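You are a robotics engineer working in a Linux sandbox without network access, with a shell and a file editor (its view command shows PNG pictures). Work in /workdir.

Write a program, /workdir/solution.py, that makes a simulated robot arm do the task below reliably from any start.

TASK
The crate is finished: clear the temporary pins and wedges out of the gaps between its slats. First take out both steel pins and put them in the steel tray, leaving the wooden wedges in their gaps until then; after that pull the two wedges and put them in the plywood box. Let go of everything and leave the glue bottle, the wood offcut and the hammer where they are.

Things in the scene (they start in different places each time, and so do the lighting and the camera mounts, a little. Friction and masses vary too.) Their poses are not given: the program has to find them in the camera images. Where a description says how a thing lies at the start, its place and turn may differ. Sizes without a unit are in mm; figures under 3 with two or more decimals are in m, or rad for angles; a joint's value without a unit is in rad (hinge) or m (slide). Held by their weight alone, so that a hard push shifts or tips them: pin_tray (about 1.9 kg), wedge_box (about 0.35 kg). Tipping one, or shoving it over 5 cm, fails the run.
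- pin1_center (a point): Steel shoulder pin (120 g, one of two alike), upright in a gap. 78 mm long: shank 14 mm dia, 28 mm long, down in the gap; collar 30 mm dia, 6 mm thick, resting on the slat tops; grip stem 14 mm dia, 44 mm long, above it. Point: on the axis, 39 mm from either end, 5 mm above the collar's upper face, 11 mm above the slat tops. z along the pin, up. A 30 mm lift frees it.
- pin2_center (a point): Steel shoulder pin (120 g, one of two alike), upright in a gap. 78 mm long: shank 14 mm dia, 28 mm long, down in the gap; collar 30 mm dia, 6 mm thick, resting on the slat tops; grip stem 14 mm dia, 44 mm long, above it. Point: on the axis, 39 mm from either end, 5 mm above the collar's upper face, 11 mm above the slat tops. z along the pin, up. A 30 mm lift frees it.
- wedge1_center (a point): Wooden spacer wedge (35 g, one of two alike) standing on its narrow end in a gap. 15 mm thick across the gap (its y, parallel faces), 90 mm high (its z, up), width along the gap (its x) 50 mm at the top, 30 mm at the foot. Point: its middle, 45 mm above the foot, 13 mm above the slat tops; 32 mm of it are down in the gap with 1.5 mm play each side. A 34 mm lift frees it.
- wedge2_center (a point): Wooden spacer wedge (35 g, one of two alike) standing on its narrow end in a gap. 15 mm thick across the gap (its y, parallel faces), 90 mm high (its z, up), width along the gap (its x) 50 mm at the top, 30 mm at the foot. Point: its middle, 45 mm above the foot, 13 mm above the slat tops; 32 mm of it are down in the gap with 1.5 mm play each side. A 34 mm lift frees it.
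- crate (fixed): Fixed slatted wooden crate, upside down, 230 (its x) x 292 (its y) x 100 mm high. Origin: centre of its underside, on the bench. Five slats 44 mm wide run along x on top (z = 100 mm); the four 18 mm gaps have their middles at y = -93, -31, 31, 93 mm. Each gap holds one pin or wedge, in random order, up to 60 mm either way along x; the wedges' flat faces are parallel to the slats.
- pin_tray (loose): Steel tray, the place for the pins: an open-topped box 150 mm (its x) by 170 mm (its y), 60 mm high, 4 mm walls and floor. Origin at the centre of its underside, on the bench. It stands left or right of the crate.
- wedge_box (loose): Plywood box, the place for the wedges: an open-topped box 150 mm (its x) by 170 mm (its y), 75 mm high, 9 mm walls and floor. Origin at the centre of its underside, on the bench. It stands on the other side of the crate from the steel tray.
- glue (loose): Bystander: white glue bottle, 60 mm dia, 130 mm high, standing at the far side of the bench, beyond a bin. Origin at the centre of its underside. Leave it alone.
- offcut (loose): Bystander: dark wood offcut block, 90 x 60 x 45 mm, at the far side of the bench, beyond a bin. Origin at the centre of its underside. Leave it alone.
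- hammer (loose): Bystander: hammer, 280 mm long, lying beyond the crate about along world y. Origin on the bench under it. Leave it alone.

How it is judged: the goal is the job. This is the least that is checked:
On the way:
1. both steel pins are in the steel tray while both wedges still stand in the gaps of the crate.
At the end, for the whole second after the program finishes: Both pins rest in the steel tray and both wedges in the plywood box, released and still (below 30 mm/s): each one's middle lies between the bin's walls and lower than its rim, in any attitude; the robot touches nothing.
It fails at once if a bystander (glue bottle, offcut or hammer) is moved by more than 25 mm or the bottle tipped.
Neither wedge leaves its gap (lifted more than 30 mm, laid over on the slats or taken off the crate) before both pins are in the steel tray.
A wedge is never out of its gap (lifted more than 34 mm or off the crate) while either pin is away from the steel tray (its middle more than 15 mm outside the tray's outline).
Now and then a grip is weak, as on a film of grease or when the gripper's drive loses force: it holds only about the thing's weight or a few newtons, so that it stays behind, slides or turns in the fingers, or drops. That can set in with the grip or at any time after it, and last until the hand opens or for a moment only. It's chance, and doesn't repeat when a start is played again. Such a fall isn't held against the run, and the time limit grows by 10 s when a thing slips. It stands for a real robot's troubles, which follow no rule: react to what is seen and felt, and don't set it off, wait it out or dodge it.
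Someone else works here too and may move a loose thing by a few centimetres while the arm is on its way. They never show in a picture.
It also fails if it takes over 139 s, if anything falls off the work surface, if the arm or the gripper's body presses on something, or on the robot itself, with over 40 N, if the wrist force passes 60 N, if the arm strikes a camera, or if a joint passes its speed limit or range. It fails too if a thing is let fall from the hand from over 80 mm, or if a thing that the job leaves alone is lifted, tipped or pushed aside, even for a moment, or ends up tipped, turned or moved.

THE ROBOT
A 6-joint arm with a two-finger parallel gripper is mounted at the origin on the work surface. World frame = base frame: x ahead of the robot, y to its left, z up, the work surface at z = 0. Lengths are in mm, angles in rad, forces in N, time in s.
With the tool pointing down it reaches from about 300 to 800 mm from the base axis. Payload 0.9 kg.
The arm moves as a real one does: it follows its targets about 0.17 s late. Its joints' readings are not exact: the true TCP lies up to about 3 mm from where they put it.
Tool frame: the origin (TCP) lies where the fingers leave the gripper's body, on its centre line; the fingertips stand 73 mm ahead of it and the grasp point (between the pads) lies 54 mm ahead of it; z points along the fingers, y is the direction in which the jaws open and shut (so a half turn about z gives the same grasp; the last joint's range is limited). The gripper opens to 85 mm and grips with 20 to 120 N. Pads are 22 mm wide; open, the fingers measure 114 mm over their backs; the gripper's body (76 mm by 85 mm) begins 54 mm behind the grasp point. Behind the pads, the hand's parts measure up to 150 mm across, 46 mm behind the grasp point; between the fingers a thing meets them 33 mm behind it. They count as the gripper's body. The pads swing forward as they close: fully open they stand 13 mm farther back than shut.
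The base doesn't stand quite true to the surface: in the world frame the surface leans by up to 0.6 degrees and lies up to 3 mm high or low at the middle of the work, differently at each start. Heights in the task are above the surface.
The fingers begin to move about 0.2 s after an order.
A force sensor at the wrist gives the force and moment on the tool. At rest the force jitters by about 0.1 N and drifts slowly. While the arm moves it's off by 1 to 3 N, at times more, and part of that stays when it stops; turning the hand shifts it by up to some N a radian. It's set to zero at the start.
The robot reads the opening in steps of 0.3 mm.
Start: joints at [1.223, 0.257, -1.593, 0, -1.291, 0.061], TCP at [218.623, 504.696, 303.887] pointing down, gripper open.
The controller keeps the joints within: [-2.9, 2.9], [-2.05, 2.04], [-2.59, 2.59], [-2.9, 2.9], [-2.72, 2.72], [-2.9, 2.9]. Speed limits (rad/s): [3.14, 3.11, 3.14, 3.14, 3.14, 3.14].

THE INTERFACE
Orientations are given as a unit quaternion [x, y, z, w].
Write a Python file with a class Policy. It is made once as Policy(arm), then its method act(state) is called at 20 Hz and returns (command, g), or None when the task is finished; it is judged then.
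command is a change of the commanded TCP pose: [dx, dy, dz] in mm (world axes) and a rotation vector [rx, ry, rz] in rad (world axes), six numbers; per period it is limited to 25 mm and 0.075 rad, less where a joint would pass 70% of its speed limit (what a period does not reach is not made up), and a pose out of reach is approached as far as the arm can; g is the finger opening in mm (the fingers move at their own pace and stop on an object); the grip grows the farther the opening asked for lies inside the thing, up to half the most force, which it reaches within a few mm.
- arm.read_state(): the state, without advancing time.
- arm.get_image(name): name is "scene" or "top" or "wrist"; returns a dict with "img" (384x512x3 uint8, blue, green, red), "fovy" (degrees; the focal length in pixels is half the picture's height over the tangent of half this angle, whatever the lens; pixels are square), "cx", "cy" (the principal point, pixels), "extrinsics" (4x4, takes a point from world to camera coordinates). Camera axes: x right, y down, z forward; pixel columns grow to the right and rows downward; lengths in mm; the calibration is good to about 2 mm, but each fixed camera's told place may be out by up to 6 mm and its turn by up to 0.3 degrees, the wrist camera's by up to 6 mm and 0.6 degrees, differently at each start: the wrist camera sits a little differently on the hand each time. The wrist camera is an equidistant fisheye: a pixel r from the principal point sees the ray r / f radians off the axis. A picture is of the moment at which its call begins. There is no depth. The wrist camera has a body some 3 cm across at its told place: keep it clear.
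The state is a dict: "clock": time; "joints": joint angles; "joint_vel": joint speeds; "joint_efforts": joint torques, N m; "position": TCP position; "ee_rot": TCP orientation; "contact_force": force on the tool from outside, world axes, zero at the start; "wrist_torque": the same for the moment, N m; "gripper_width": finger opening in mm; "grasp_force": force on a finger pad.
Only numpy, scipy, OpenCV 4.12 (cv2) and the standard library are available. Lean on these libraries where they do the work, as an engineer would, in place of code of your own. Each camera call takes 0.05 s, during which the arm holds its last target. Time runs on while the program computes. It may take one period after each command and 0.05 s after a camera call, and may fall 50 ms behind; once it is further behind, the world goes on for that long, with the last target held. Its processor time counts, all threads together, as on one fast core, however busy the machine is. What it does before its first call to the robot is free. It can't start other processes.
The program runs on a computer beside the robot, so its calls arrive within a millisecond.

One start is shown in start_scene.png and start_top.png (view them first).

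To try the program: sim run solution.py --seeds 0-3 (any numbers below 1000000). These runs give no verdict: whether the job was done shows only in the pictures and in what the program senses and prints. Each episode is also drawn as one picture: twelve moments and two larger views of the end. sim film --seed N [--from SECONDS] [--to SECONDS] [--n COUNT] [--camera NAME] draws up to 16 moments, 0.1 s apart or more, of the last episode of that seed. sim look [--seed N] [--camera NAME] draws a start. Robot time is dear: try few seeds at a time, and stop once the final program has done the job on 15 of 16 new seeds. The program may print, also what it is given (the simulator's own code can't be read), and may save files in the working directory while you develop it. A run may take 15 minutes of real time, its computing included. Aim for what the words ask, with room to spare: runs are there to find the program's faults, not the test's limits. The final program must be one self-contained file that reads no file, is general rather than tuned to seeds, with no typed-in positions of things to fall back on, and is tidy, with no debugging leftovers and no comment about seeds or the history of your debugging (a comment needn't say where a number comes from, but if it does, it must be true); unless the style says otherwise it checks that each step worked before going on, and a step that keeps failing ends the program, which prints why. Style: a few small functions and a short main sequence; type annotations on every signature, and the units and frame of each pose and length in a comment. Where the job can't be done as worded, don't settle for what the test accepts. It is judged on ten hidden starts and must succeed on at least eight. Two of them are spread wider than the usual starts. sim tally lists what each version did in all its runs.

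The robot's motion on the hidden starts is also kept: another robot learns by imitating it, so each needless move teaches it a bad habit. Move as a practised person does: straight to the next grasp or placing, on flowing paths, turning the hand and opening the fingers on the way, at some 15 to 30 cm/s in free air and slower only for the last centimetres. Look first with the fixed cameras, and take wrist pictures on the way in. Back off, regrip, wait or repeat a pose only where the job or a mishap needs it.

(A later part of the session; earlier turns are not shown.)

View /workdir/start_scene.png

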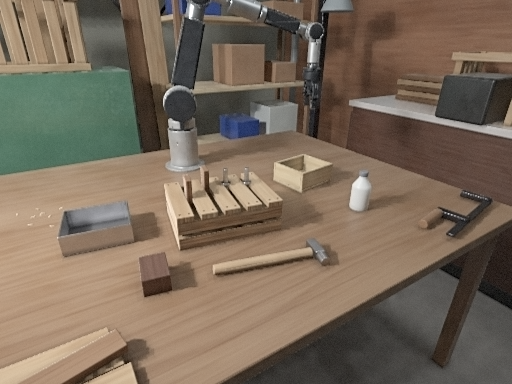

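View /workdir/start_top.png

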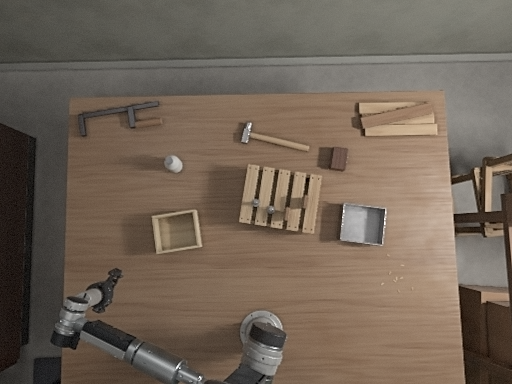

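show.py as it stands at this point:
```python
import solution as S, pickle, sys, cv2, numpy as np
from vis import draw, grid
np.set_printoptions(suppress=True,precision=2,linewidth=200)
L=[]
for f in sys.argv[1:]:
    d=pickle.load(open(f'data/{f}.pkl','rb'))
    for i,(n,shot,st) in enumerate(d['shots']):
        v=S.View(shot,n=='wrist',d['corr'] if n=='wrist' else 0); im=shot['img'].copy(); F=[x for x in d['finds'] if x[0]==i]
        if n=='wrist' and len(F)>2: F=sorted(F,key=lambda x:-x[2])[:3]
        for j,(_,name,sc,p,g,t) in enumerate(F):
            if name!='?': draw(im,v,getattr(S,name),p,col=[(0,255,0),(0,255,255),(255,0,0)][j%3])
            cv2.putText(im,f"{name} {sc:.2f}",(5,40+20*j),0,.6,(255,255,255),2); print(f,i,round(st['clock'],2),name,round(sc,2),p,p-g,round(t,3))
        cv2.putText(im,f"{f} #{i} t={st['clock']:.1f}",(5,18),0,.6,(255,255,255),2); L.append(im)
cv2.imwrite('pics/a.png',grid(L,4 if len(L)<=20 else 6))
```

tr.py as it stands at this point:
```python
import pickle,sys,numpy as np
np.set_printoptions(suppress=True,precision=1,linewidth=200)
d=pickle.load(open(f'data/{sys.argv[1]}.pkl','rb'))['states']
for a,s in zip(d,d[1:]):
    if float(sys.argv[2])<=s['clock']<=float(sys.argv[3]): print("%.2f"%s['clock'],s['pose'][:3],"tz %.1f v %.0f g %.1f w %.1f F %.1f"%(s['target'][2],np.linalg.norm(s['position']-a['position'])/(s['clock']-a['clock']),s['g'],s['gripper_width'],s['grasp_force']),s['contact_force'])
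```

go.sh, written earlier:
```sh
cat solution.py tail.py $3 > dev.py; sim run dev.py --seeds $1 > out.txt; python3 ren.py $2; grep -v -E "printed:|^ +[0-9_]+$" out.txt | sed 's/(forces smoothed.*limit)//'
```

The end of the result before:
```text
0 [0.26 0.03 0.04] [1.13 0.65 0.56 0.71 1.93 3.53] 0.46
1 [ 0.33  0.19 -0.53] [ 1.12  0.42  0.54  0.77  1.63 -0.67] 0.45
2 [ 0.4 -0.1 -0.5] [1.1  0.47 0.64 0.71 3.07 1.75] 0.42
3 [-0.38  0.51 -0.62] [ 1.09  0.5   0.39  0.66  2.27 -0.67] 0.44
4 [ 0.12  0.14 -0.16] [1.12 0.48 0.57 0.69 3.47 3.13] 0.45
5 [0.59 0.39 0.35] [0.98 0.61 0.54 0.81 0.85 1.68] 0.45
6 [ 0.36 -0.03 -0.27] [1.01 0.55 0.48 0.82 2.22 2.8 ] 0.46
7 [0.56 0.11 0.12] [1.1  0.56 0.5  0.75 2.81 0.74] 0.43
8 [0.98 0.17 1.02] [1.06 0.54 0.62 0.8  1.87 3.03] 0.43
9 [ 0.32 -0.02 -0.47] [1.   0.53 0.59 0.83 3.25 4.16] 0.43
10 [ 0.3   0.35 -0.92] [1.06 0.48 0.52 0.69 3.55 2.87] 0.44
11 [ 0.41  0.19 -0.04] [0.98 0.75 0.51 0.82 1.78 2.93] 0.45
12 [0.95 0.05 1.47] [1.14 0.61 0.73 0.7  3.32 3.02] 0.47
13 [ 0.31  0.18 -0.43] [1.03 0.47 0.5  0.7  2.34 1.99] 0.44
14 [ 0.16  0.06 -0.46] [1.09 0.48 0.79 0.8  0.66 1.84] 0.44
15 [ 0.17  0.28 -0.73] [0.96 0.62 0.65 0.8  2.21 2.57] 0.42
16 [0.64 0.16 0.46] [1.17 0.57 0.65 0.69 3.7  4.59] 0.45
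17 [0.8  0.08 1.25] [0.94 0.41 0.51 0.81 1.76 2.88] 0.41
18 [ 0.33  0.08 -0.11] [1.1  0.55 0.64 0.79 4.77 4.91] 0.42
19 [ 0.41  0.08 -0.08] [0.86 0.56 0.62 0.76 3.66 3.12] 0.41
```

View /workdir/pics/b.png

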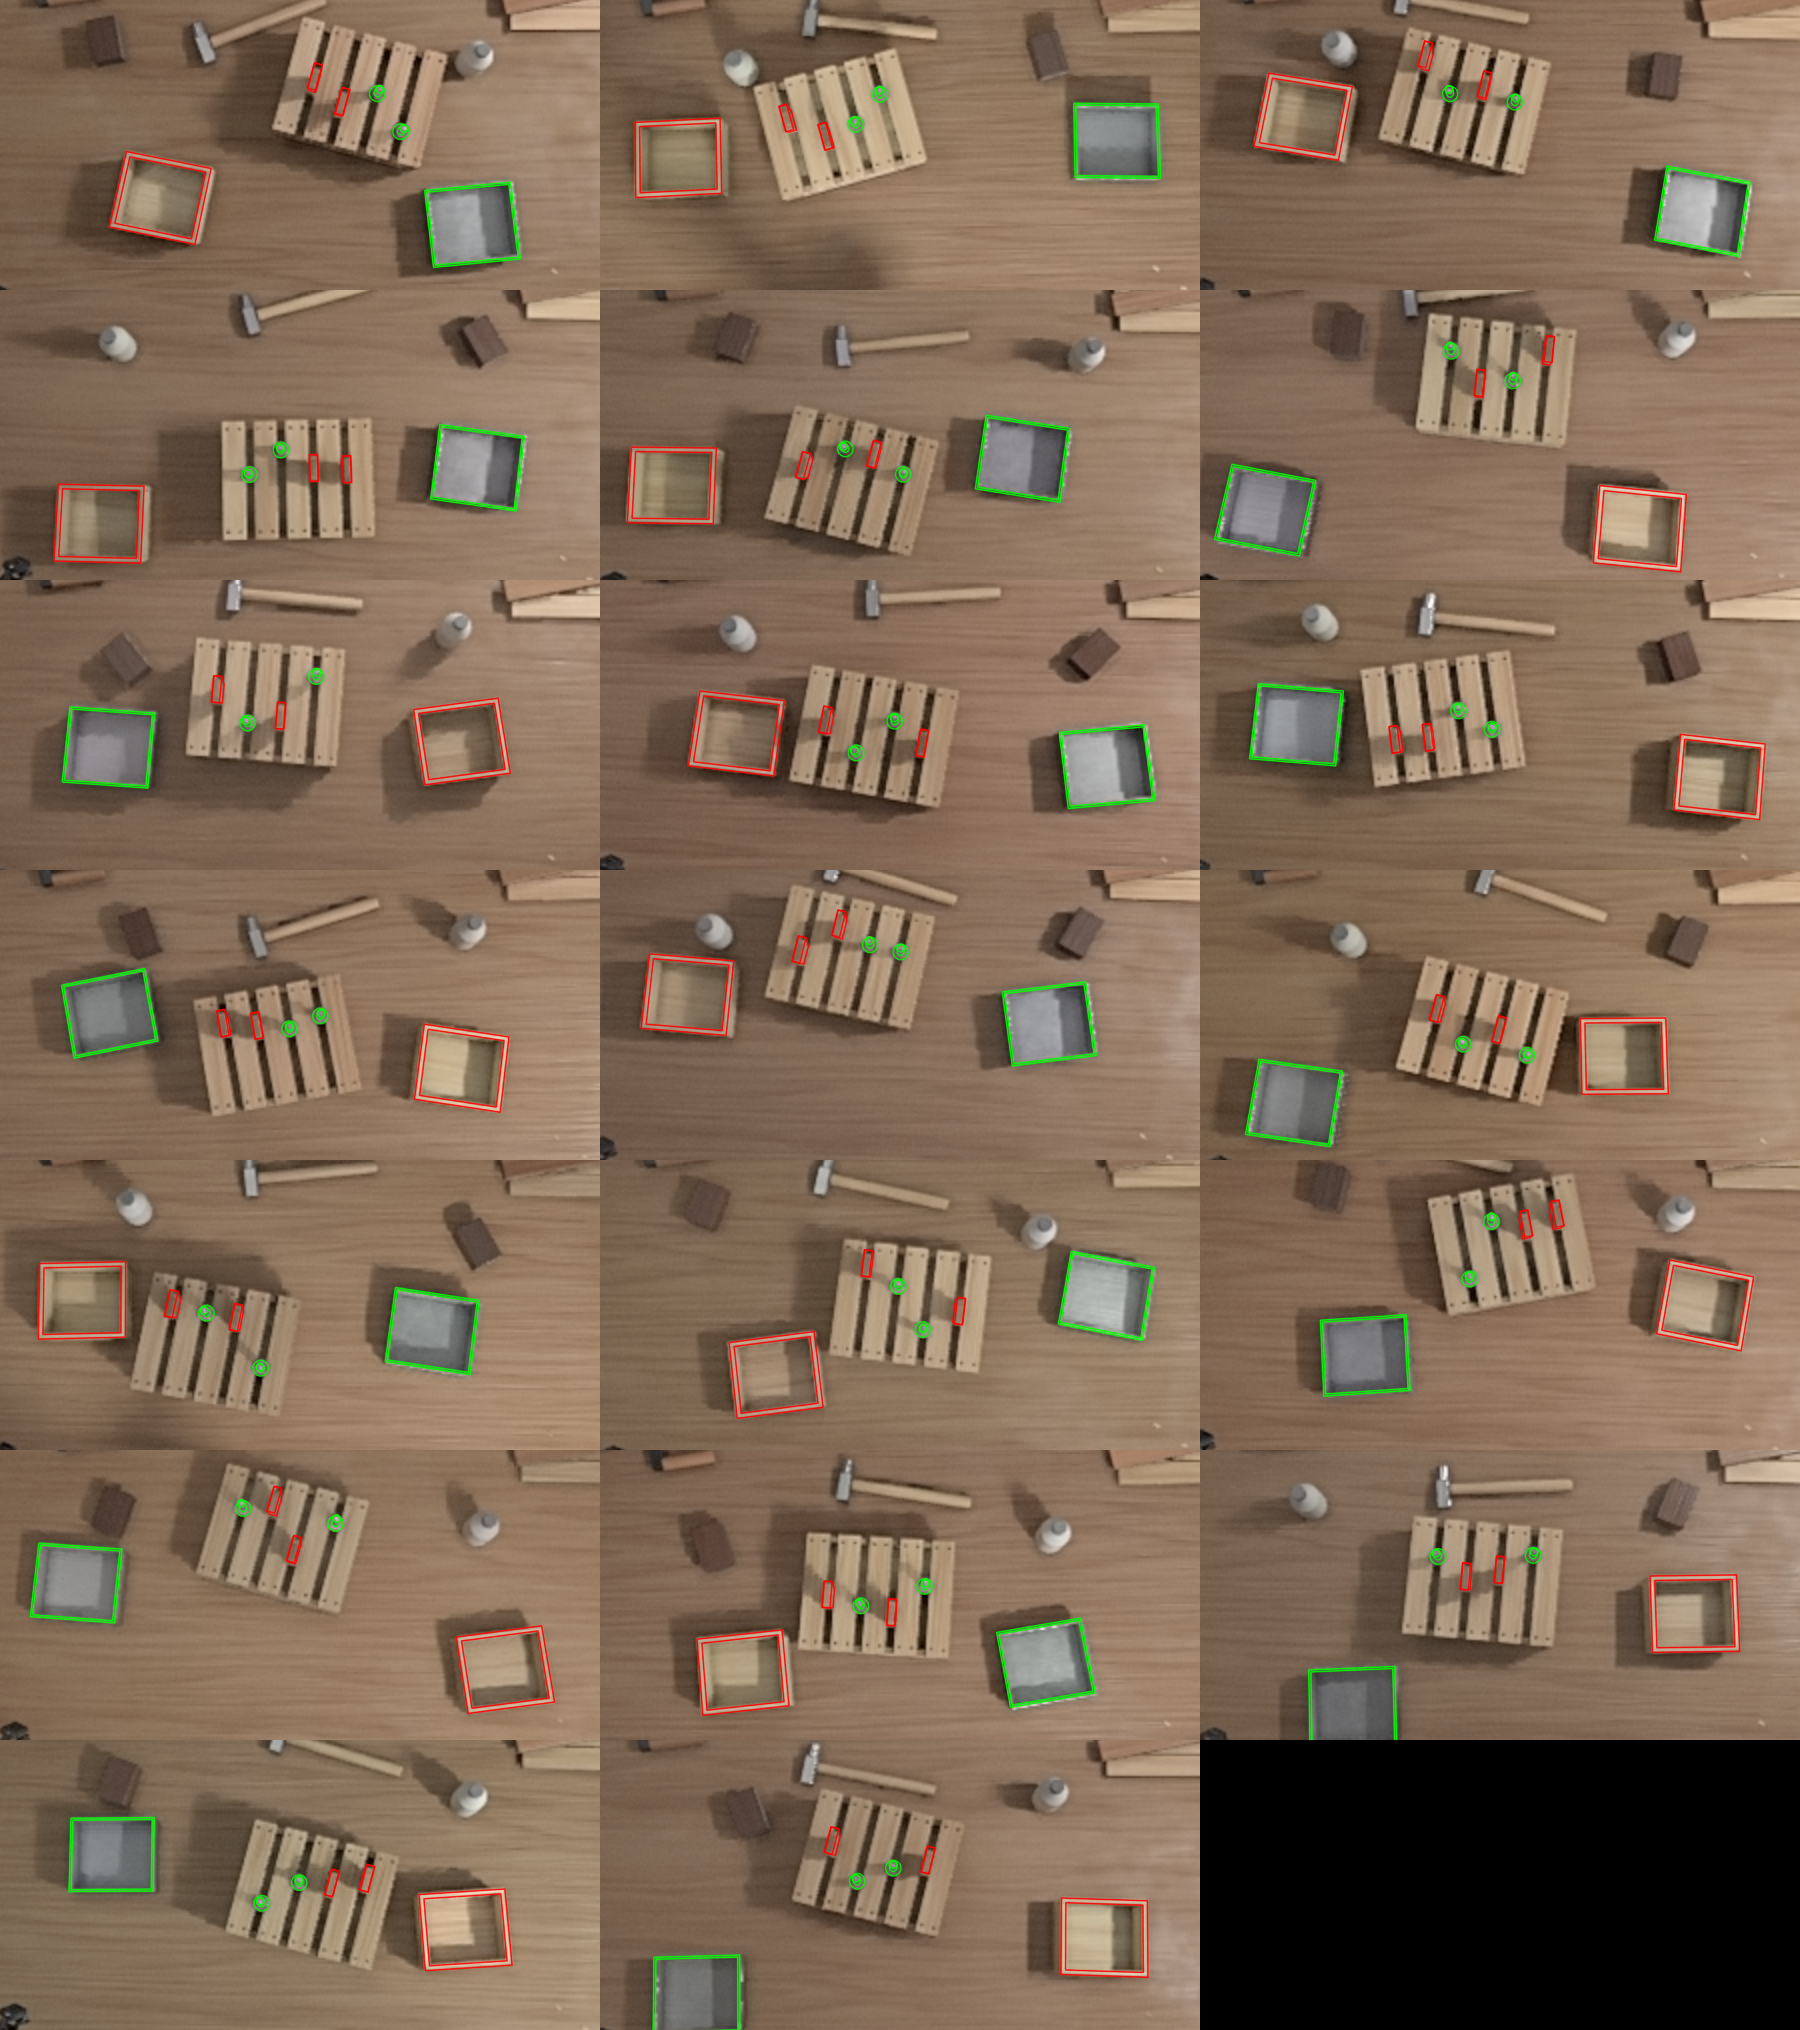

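```bash
cd /workdir; sh go.sh 0-1 r; python3 show.py r0; python3 tr.py r0 3 10
```

View /workdir/pics/a.png

```text
seed 0: ran (32.39 s, 0.39 s of it while the program computed)
  peaks : {'wrist_N': 6.07, 'joint_speed': 0.27}
seed 1: ran (34.1 s, 0.4 s of it while the program computed)
  peaks : {'wrist_N': 6.04, 'joint_speed': 0.21}
seed 0 drawn, picture: /workdir/pics/film_28_0.png
seed 1 drawn, picture: /workdir/pics/film_28_1.png
2 run
r0 0 0.0 CRATE 0.77 [ 647.53 -129.38    0.     -0.27] [  97.53 -129.38    0.     -0.27] 0.151
r0 0 0.0 TRAY 1.13 [ 391.53 -345.41    0.      0.09] [-108.47  223.97    0.      0.09] 0.063
r0 0 0.0 TRAY 0.83 [448.36 267.63   0.    -0.21] [-51.64 -42.99   0.    -0.21] 0.064
r0 0 0.0 BOX 0.71 [447.92 262.86   0.    -0.21] [-52.08 -47.75   0.    -0.21] 0.06
r0 2 3.44 PIN 0.97 [ 566.89 -205.66  100.     -0.27] [-3.5  -1.35  0.    0.  ] 0.004
r0 3 3.89 PIN 0.89 [ 567.02 -205.18  100.     -0.27] [0.14 0.48 0.   0.  ] 0.007
r0 4 6.44 TRAY 1.0 [ 391.93 -349.89    0.      0.09] [ 0.4  -4.48  0.    0.  ] 0.03
r0 5 6.99 TRAY 1.2 [ 392.06 -351.39    0.      0.09] [ 0.13 -1.49  0.    0.  ] 0.024
r0 6 10.14 PIN 0.86 [ 642.87 -162.61  100.     -0.27] [-2.05 -1.76  0.    0.  ] 0.007
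r0 7 10.59 PIN 0.85 [ 643.   -162.13  100.     -0.27] [0.14 0.48 0.   0.  ] 0.004
r0 8 13.34 TRAY 0.99 [ 393.29 -348.27    0.      0.09] [1.23 3.12 0.   0.  ] 0.03
r0 9 13.89 TRAY 1.21 [ 391.93 -349.89    0.      0.09] [-1.36 -1.63  0.    0.  ] 0.024
r0 10 17.29 WEDGE 1.25 [657.41 -37.89 100.    -0.27] [-11.44   0.88   0.     0.  ] 0.007
r0 11 17.74 WEDGE 1.12 [658.02 -37.55 100.    -0.27] [0.62 0.35 0.   0.  ] 0.008
r0 12 20.79 BOX 0.5 [444.37 260.54   0.    -0.21] [-3.55 -2.32  0.    0.  ] 0.032
r0 13 21.29 BOX 0.67 [444.37 260.54   0.    -0.21] [0. 0. 0. 0.] 0.024
r0 14 24.69 WEDGE 1.04 [611.47 -88.61 100.    -0.27] [-9.79  1.19  0.    0.  ] 0.008
r0 15 25.14 WEDGE 0.95 [611.82 -89.22 100.    -0.27] [ 0.35 -0.62  0.    0.  ] 0.012
r0 16 28.14 BOX 0.5 [444.68 262.01   0.    -0.21] [0.31 1.47 0.   0.  ] 0.031
r0 17 28.64 BOX 0.65 [444.37 260.54   0.    -0.21] [-0.31 -1.47  0.    0.  ] 0.027
3.04 [489.2 -43.2 220.6] tz 216.0 v 281 g 40.0 w 40.0 F 0.0 [ 1.  -1.1  0.8]
3.09 [495.7 -55.7 219.9] tz 215.3 v 282 g 40.0 w 40.0 F 0.0 [1.4 0.2 0.3]
3.14 [502.4 -68.2 219.3] tz 214.6 v 283 g 40.0 w 40.0 F 0.0 [ 1.2 -1.   0.1]
3.19 [508.9 -80.7 218.7] tz 213.9 v 282 g 40.0 w 40.0 F 0.0 [ 1.2 -1.7  0.3]
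3.24 [515.1 -93.2 218.1] tz 213.2 v 279 g 40.0 w 40.0 F 0.0 [ 1.7 -1.6  0.3]
3.29 [ 521.3 -105.7  217.4] tz 212.5 v 280 g 40.0 w 40.0 F 0.0 [ 1.6 -1.4 -0.3]
3.34 [ 527.5 -118.2  216.8] tz 211.8 v 280 g 40.0 w 40.0 F 0.0 [ 1.5 -2.1 -0.5]
3.39 [ 533.7 -130.7  216.2] tz 211.2 v 280 g 40.0 w 40.0 F 0.0 [ 0.7 -1.7  0.3]
3.44 [ 539.9 -143.2  215.5] tz 210.6 v 278 g 40.0 w 40.0 F 0.0 [ 1.2 -1.5  0.7]
3.54 [ 551.1 -166.2  213.8] tz 209.7 v 256 g 40.0 w 40.0 F 0.0 [ 2.4 -2.8 -1.1]
3.59 [ 554.7 -174.4  212.8] tz 208.0 v 182 g 40.0 w 40.0 F 0.0 [ 1.1 -1.6 -0.3]
3.64 [ 558.1 -181.6  212.3] tz 205.3 v 159 g 40.0 w 40.0 F 0.0 [ 0.7 -1.7 -1. ]
3.69 [ 561.5 -188.3  211.9] tz 201.4 v 149 g 40.0 w 40.0 F 0.0 [ 1.4 -2.3  0.3]
3.74 [ 564.4 -193.9  210.9] tz 196.3 v 129 g 40.0 w 40.0 F 0.0 [ 1.4 -2.3  0.3]
3.79 [ 566.3 -198.1  208.9] tz 190.4 v 101 g 40.0 w 40.0 F 0.0 [ 1.9 -2.5  0.6]
3.84 [ 566.8 -200.7  205.7] tz 184.1 v 82 g 40.0 w 40.0 F 0.0 [ 1.5 -1.8  0.6]
3.89 [ 567.7 -202.3  202. ] tz 177.7 v 84 g 40.0 w 40.0 F 0.0 [ 1.2 -1.7 -0.6]
3.99 [ 570.1 -204.2  194. ] tz 171.3 v 84 g 40.0 w 40.0 F 0.0 [ 1.5 -1.3  0.3]
4.04 [ 569.8 -204.3  189.6] tz 165.0 v 88 g 40.0 w 40.0 F 0.0 [ 1.3 -1.6  0.5]
4.09 [ 569.5 -204.4  184.9] tz 158.7 v 95 g 40.0 w 40.0 F 0.0 [ 1.5 -1.8  0.5]
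4.14 [ 569.2 -204.6  179.4] tz 152.5 v 109 g 40.0 w 40.0 F 0.0 [ 1.4 -2.3 -0. ]
4.19 [ 568.7 -204.7  173.4] tz 146.8 v 121 g 40.0 w 40.0 F 0.0 [ 1.7 -2.2  0.2]
4.24 [ 568.2 -204.8  167.1] tz 142.0 v 127 g 40.0 w 40.0 F 0.0 [ 1.5 -2.   0.4]
4.29 [ 567.8 -204.9  160.7] tz 138.3 v 128 g 40.0 w 40.0 F 0.0 [ 1.1 -1.5 -0. ]
4.34 [ 567.5 -204.9  154.5] tz 135.9 v 123 g 40.0 w 40.0 F 0.0 [ 1.  -1.9 -0.6]
4.39 [ 567.2 -204.9  148.9] tz 134.6 v 112 g 40.0 w 40.0 F 0.0 [ 0.9 -1.2 -0.4]
4.44 [ 567.1 -204.9  144.1] tz 134.1 v 96 g 40.0 w 40.0 F 0.0 [ 1.4 -1.7 -0.4]
4.49 [ 566.9 -204.9  140.4] tz 134.0 v 75 g 0.0 w 40.0 F 0.0 [ 1.4 -1.3 -0.6]
4.54 [ 566.9 -204.8  137.8] tz 134.0 v 52 g 0.0 w 40.0 F 0.0 [ 1.5 -1.3 -0.5]
4.59 [ 566.9 -204.9  136.3] tz 134.0 v 31 g 0.0 w 40.0 F 0.0 [ 1.5 -1.6 -0.5]
4.64 [ 567.1 -204.9  135.5] tz 134.0 v 16 g 0.0 w 40.0 F 0.0 [ 1.4 -1.6 -0.2]
4.69 [ 567.2 -204.9  135.2] tz 134.0 v 6 g 0.0 w 40.0 F 0.0 [ 1.2 -1.7 -0.1]
4.74 [ 567.3 -204.9  135.1] tz 134.0 v 2 g 0.0 w 34.1 F 0.0 [ 1.3 -1.6 -0.1]
4.79 [ 567.3 -205.   135. ] tz 134.0 v 1 g 0.0 w 26.7 F 0.0 [ 1.3 -1.7 -0.1]
4.84 [ 567.3 -205.   135. ] tz 134.0 v 1 g 0.0 w 19.3 F 0.0 [ 1.3 -1.5 -0. ]
4.89 [ 567.4 -204.9  135.1] tz 134.1 v 2 g 0.0 w 12.5 F 60.5 [0.6 0.4 6.3]
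4.94 [ 567.4 -205.   135.1] tz 134.7 v 1 g 0.0 w 12.5 F 58.8 [ 1.5 -0.8  6.3]
4.99 [ 567.4 -205.   135.1] tz 136.1 v 0 g 0.0 w 12.5 F 58.8 [ 1.4 -0.9  6. ]
5.04 [ 567.4 -205.   135.1] tz 138.7 v 0 g 0.0 w 12.5 F 58.8 [ 1.3 -0.9  6. ]
5.09 [ 567.4 -205.   135.1] tz 142.6 v 0 g 0.0 w 12.5 F 58.8 [ 1.4 -0.8  6. ]
5.14 [ 567.4 -205.   135.1] tz 147.6 v 0 g 0.0 w 12.5 F 58.8 [ 1.4 -0.8  5.9]
5.19 [ 567.2 -204.9  135.1] tz 153.9 v 4 g 0.0 w 12.5 F 58.6 [ 2.8 -2.3  4.7]
5.24 [ 565.7 -204.5  135.5] tz 161.4 v 27 g 0.0 w 12.5 F 58.4 [ 1.4 -2.1 -1.9]
5.29 [ 564.3 -204.1  137.8] tz 170.4 v 52 g 0.0 w 12.5 F 58.4 [ 1.1 -1.8 -2.6]
5.34 [ 564.4 -204.1  142.9] tz 181.0 v 102 g 0.0 w 12.5 F 58.4 [ 1.2 -1.5 -2. ]
5.39 [ 565.1 -204.3  150.2] tz 193.0 v 146 g 0.0 w 12.5 F 58.4 [ 1.  -1.1 -2.4]
5.44 [ 565.8 -204.5  159.1] tz 205.7 v 177 g 0.0 w 12.5 F 58.4 [ 1.2 -1.6 -1.4]
5.49 [ 566.3 -204.7  168.9] tz 217.8 v 197 g 0.0 w 12.5 F 58.4 [ 1.2 -2.1 -1. ]
5.54 [ 566.5 -204.7  179.5] tz 228.2 v 212 g 0.0 w 12.5 F 58.4 [ 1.3 -1.4 -0.9]
5.59 [ 566.6 -204.8  190.8] tz 236.0 v 226 g 0.0 w 12.5 F 58.4 [ 0.8 -1.  -0.9]
5.64 [ 566.3 -205.3  202.4] tz 241.1 v 233 g 0.0 w 12.5 F 58.4 [ 1.  -1.4 -1. ]
5.69 [ 565.3 -206.6  213.5] tz 243.8 v 225 g 0.0 w 12.5 F 58.4 [ 2.2 -0.9  0.3]
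5.74 [ 563.1 -209.   223.3] tz 244.8 v 205 g 0.0 w 12.5 F 58.4 [ 2.4 -1.4  0.3]
5.79 [ 559.2 -212.8  231. ] tz 245.0 v 189 g 0.0 w 12.5 F 58.4 [ 2.3 -1.6  0.1]
5.84 [ 554.6 -218.7  237.6] tz 245.0 v 199 g 0.0 w 12.5 F 58.4 [ 2.5 -1.4 -0.5]
5.89 [ 548.5 -226.1  242.3] tz 245.0 v 215 g 0.0 w 12.5 F 58.4 [ 2.2 -2.   0.5]
5.94 [ 540.4 -234.5  244.8] tz 245.0 v 239 g 0.0 w 12.5 F 58.4 [ 2.6 -1.1 -0.1]
5.99 [ 531.  -243.5  245.9] tz 245.0 v 261 g 0.0 w 12.5 F 58.4 [ 2.6 -0.8 -0.5]
6.04 [ 520.9 -252.8  246.4] tz 245.0 v 274 g 0.0 w 12.5 F 58.4 [ 2.1 -1.5 -0.6]
6.09 [ 510.5 -262.3  246.7] tz 245.0 v 281 g 0.0 w 12.5 F 58.4 [ 1.6 -0.8 -1.1]
6.14 [ 500.4 -272.1  246.9] tz 245.0 v 280 g 0.0 w 12.5 F 58.4 [ 0.7 -1.  -0.9]
6.19 [ 490.5 -281.9  247. ] tz 245.0 v 280 g 0.0 w 12.5 F 58.4 [ 1.1 -1.9 -0.8]
6.24 [ 480.6 -291.8  247.1] tz 245.0 v 280 g 0.0 w 12.5 F 58.4 [ 0.6 -1.5 -0.8]
6.29 [ 470.6 -301.6  247.1] tz 245.0 v 280 g 0.0 w 12.5 F 58.5 [ 0.4 -2.2 -0.6]
6.34 [ 460.7 -311.5  247.1] tz 245.0 v 280 g 0.0 w 12.5 F 58.5 [ 0.7 -1.6 -0.7]
6.39 [ 450.7 -321.3  247.2] tz 245.0 v 280 g 0.0 w 12.5 F 58.5 [ 1.2 -1.3 -1.4]
6.44 [ 440.8 -331.1  247.2] tz 244.7 v 278 g 0.0 w 12.5 F 58.4 [ 0.7 -1.2 -1.7]
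6.54 [ 422.7 -348.7  247.2] tz 243.5 v 253 g 0.0 w 12.5 F 58.4 [-0.4 -2.8 -1.1]
6.59 [ 416.3 -355.   247.2] tz 240.4 v 179 g 0.0 w 12.5 F 58.4 [ 0.6 -1.8 -1.6]
6.64 [ 410.8 -360.3  247. ] tz 234.8 v 153 g 0.0 w 12.5 F 58.4 [ 1.3 -1.5 -0.9]
6.69 [ 406.  -365.2  246.3] tz 226.4 v 138 g 0.0 w 12.5 F 58.4 [ 2.  -1.3 -0.4]
6.74 [ 402.  -369.3  244.7] tz 215.5 v 118 g 0.0 w 12.5 F 58.4 [ 0.8 -1.6 -0.5]
6.79 [ 399.2 -372.4  242.3] tz 202.8 v 97 g 0.0 w 12.5 F 58.4 [ 0.7 -1.7 -0.3]
6.84 [ 397.7 -374.6  237.7] tz 189.0 v 107 g 0.0 w 12.5 F 58.4 [ 1.2 -1.6  0.8]
6.89 [ 396.8 -375.9  230. ] tz 175.0 v 158 g 0.0 w 12.5 F 58.4 [ 1.1 -1.5  0.9]
6.94 [ 396.3 -376.7  219.8] tz 161.3 v 204 g 0.0 w 12.5 F 58.4 [ 1.1 -0.9  0.1]
6.99 [ 396.2 -377.3  207.9] tz 148.4 v 238 g 12.0 w 12.5 F 58.4 [ 1.5 -1.3 -0.2]
7.09 [ 395.7 -377.9  182.7] tz 136.9 v 253 g 12.0 w 12.5 F 58.4 [ 0.9 -0.8 -1.9]
7.14 [ 395.4 -378.   172.7] tz 127.1 v 200 g 12.0 w 12.5 F 58.4 [ 0.8 -0.5 -0.5]
7.19 [ 395.8 -378.6  163.4] tz 118.9 v 186 g 12.0 w 12.5 F 58.4 [ 1.2 -0.8 -0.1]
7.24 [ 396.1 -379.2  153.6] tz 111.9 v 196 g 12.0 w 12.5 F 58.4 [ 1.5 -0.7 -1.5]
7.29 [ 396.1 -379.6  143.6] tz 105.6 v 200 g 12.0 w 12.5 F 58.4 [ 0.8 -1.2 -1.6]
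7.34 [ 396.  -379.8  134.1] tz 99.4 v 190 g 12.0 w 12.5 F 58.4 [ 2.1 -1.4 -1.3]
7.39 [ 395.9 -379.9  125.5] tz 93.0 v 171 g 12.0 w 12.5 F 58.4 [ 0.9 -0.7 -0.5]
7.44 [ 395.9 -380.2  117.9] tz 86.8 v 152 g 12.0 w 12.5 F 58.4 [ 0.8 -0.3 -1.6]
7.49 [ 396.  -380.5  110.9] tz 81.1 v 141 g 12.0 w 12.5 F 58.4 [ 1.2 -0.7 -0.5]
7.54 [ 396.  -380.7  103.9] tz 76.4 v 139 g 12.0 w 12.5 F 58.4 [ 1.4 -0.6 -1.3]
7.59 [ 395.8 -380.8   97.1] tz 72.9 v 137 g 12.0 w 12.5 F 58.4 [ 1.3 -1.  -1.4]
7.64 [ 395.6 -380.8   90.5] tz 70.7 v 131 g 12.0 w 12.5 F 58.4 [ 1.1 -1.3 -1.5]
7.69 [ 395.3 -380.8   84.6] tz 69.5 v 119 g 12.0 w 12.5 F 58.4 [ 0.9 -0.8 -1.2]
7.74 [ 395.  -380.8   79.6] tz 69.1 v 100 g 12.0 w 12.5 F 58.4 [ 1.1 -0.8 -1.5]
7.79 [ 394.9 -380.8   75.7] tz 69.0 v 77 g 12.0 w 12.5 F 58.5 [ 1.3 -0.7 -1.5]
7.84 [ 394.8 -380.8   73.1] tz 69.0 v 53 g 12.0 w 12.5 F 58.5 [ 1.4 -0.9 -1.4]
7.89 [ 394.8 -380.9   71.5] tz 69.0 v 31 g 12.0 w 12.5 F 58.5 [ 1.4 -0.8 -1.3]
7.94 [ 394.9 -381.    70.7] tz 69.0 v 16 g 32.0 w 12.5 F 58.5 [ 1.2 -0.9 -1.2]
7.99 [ 394.9 -381.1   70.4] tz 69.0 v 7 g 32.0 w 12.5 F 58.5 [ 1.1 -1.2 -1.2]
8.04 [ 395.  -381.1   70.3] tz 69.0 v 3 g 32.0 w 12.5 F 58.5 [ 1.2 -0.9 -1.1]
8.09 [ 395.1 -381.2   70.2] tz 69.0 v 2 g 32.0 w 12.5 F 58.5 [ 1.3 -0.9 -1. ]
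8.14 [ 395.1 -381.2   70.1] tz 69.0 v 1 g 32.0 w 12.5 F 58.5 [ 1.2 -1.  -1. ]
8.19 [ 395.1 -381.2   70.1] tz 69.0 v 1 g 32.0 w 18.5 F 0.0 [ 1.4 -1.   0.3]
8.24 [ 395.1 -381.2   70.1] tz 69.3 v 1 g 32.0 w 25.8 F 0.0 [ 1.3 -1.   0.2]
8.29 [ 395.1 -381.2   70. ] tz 70.5 v 1 g 32.0 w 31.5 F 0.0 [ 1.3 -1.   0.1]
8.34 [ 395.  -381.2   70. ] tz 73.6 v 1 g 32.0 w 32.1 F 0.0 [ 1.2 -1.   0.2]
8.39 [ 395.  -381.2   70. ] tz 79.2 v 0 g 32.0 w 32.1 F 0.0 [ 1.2 -1.1  0.2]
8.44 [ 395.1 -381.2   70. ] tz 87.6 v 0 g 32.0 w 32.1 F 0.0 [ 1.2 -1.   0.2]
8.49 [ 394.6 -380.7   70.1] tz 98.5 v 11 g 32.0 w 32.1 F 0.0 [ 1.4 -1.2 -0.5]
8.54 [ 393.1 -379.5   71.8] tz 111.3 v 46 g 32.0 w 32.1 F 0.0 [ 1.4 -1.  -1.2]
8.59 [ 392.  -378.6   76.5] tz 125.0 v 97 g 32.0 w 32.1 F 0.0 [ 0.9 -0.8 -1.9]
8.64 [ 392.1 -378.6   84.8] tz 139.0 v 165 g 32.0 w 32.1 F 0.0 [ 1.1 -2.1 -1.2]
8.69 [ 392.6 -379.1   95.5] tz 153.0 v 215 g 32.0 w 32.1 F 0.0 [ 1.2 -1.4 -0.7]
8.74 [ 393.  -379.4  107.7] tz 166.8 v 244 g 32.0 w 32.1 F 0.0 [ 2.  -1.1 -0. ]
8.79 [ 393.4 -379.7  120.7] tz 179.6 v 261 g 40.0 w 32.1 F 0.0 [ 2.1 -1.  -0.3]
8.84 [ 393.6 -379.9  134.3] tz 190.6 v 271 g 40.0 w 32.1 F 0.0 [ 0.8 -0.9 -0.6]
8.89 [ 393.8 -380.1  147.9] tz 199.2 v 273 g 40.0 w 32.1 F 0.0 [ 1.  -1.8 -0. ]
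8.94 [ 394.  -380.3  161.2] tz 205.0 v 266 g 40.0 w 32.1 F 0.0 [ 0.4 -1.5  0.1]
8.99 [ 394.3 -380.5  173.6] tz 208.3 v 247 g 40.0 w 32.1 F 0.0 [ 0.8 -2.   1.4]
9.04 [ 395.1 -380.1  184.4] tz 209.6 v 216 g 40.0 w 37.8 F 0.0 [ 0.3 -1.9  1.5]
9.09 [ 397.3 -378.5  193. ] tz 210.0 v 182 g 40.0 w 40.0 F 0.0 [ 0.  -2.3  1.3]
9.14 [ 401.4 -375.1  199.4] tz 210.0 v 164 g 40.0 w 40.0 F 0.0 [ 0.9 -1.8  1.3]
9.19 [ 407.2 -370.1  203.5] tz 210.0 v 175 g 40.0 w 40.0 F 0.0 [ 0.8 -2.4  0.5]
9.24 [ 414.7 -363.5  206.3] tz 210.0 v 206 g 40.0 w 40.0 F 0.0 [ 0.9 -1.5 -0.2]
9.29 [ 423.5 -355.9  208.9] tz 210.0 v 238 g 40.0 w 40.0 F 0.0 [ 1.2 -1.6 -0.1]
9.34 [ 433.2 -347.6  210.6] tz 210.0 v 259 g 40.0 w 40.0 F 0.0 [ 1.5 -1.2  0.3]
9.39 [ 443.4 -338.8  211.5] tz 210.0 v 270 g 40.0 w 40.0 F 0.0 [ 0.4 -1.6  0.8]
9.44 [ 453.8 -329.7  211.7] tz 210.0 v 275 g 40.0 w 40.0 F 0.0 [ 1.1 -0.9  1.1]
9.49 [ 464.2 -320.6  211.7] tz 210.0 v 278 g 40.0 w 40.0 F 0.0 [ 0.3 -1.1  0.6]
9.54 [ 474.7 -311.4  211.7] tz 210.0 v 279 g 40.0 w 40.0 F 0.0 [ 1.6 -1.2 -1. ]
9.59 [ 485.2 -302.2  211.7] tz 210.0 v 279 g 40.0 w 40.0 F 0.0 [ 2.5 -1.7  0.7]
9.64 [ 495.7 -293.   211.7] tz 210.0 v 280 g 40.0 w 40.0 F 0.0 [ 2.6 -2.4  0.5]
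9.69 [ 506.3 -283.8  211.8] tz 210.0 v 280 g 40.0 w 40.0 F 0.0 [ 1.7 -1.6  0. ]
9.74 [ 516.8 -274.6  211.8] tz 210.0 v 280 g 40.0 w 40.0 F 0.0 [ 1.3 -1.5 -0. ]
9.79 [ 527.4 -265.4  211.8] tz 210.0 v 280 g 40.0 w 40.0 F 0.0 [ 0.9 -1.   0.2]
9.84 [ 537.9 -256.3  211.9] tz 210.0 v 280 g 40.0 w 40.0 F 0.0 [ 1.2 -1.1  0.5]
9.89 [ 548.5 -247.1  211.9] tz 210.0 v 280 g 40.0 w 40.0 F 0.0 [ 0.4 -1.3 -0.3]
9.94 [ 559.  -237.9  211.9] tz 210.0 v 280 g 40.0 w 40.0 F 0.0 [ 0.9 -0.7 -0.7]
9.99 [ 569.6 -228.7  212. ] tz 210.0 v 280 g 40.0 w 40.0 F 0.0 [ 0.5 -0.2 -0.7]
```

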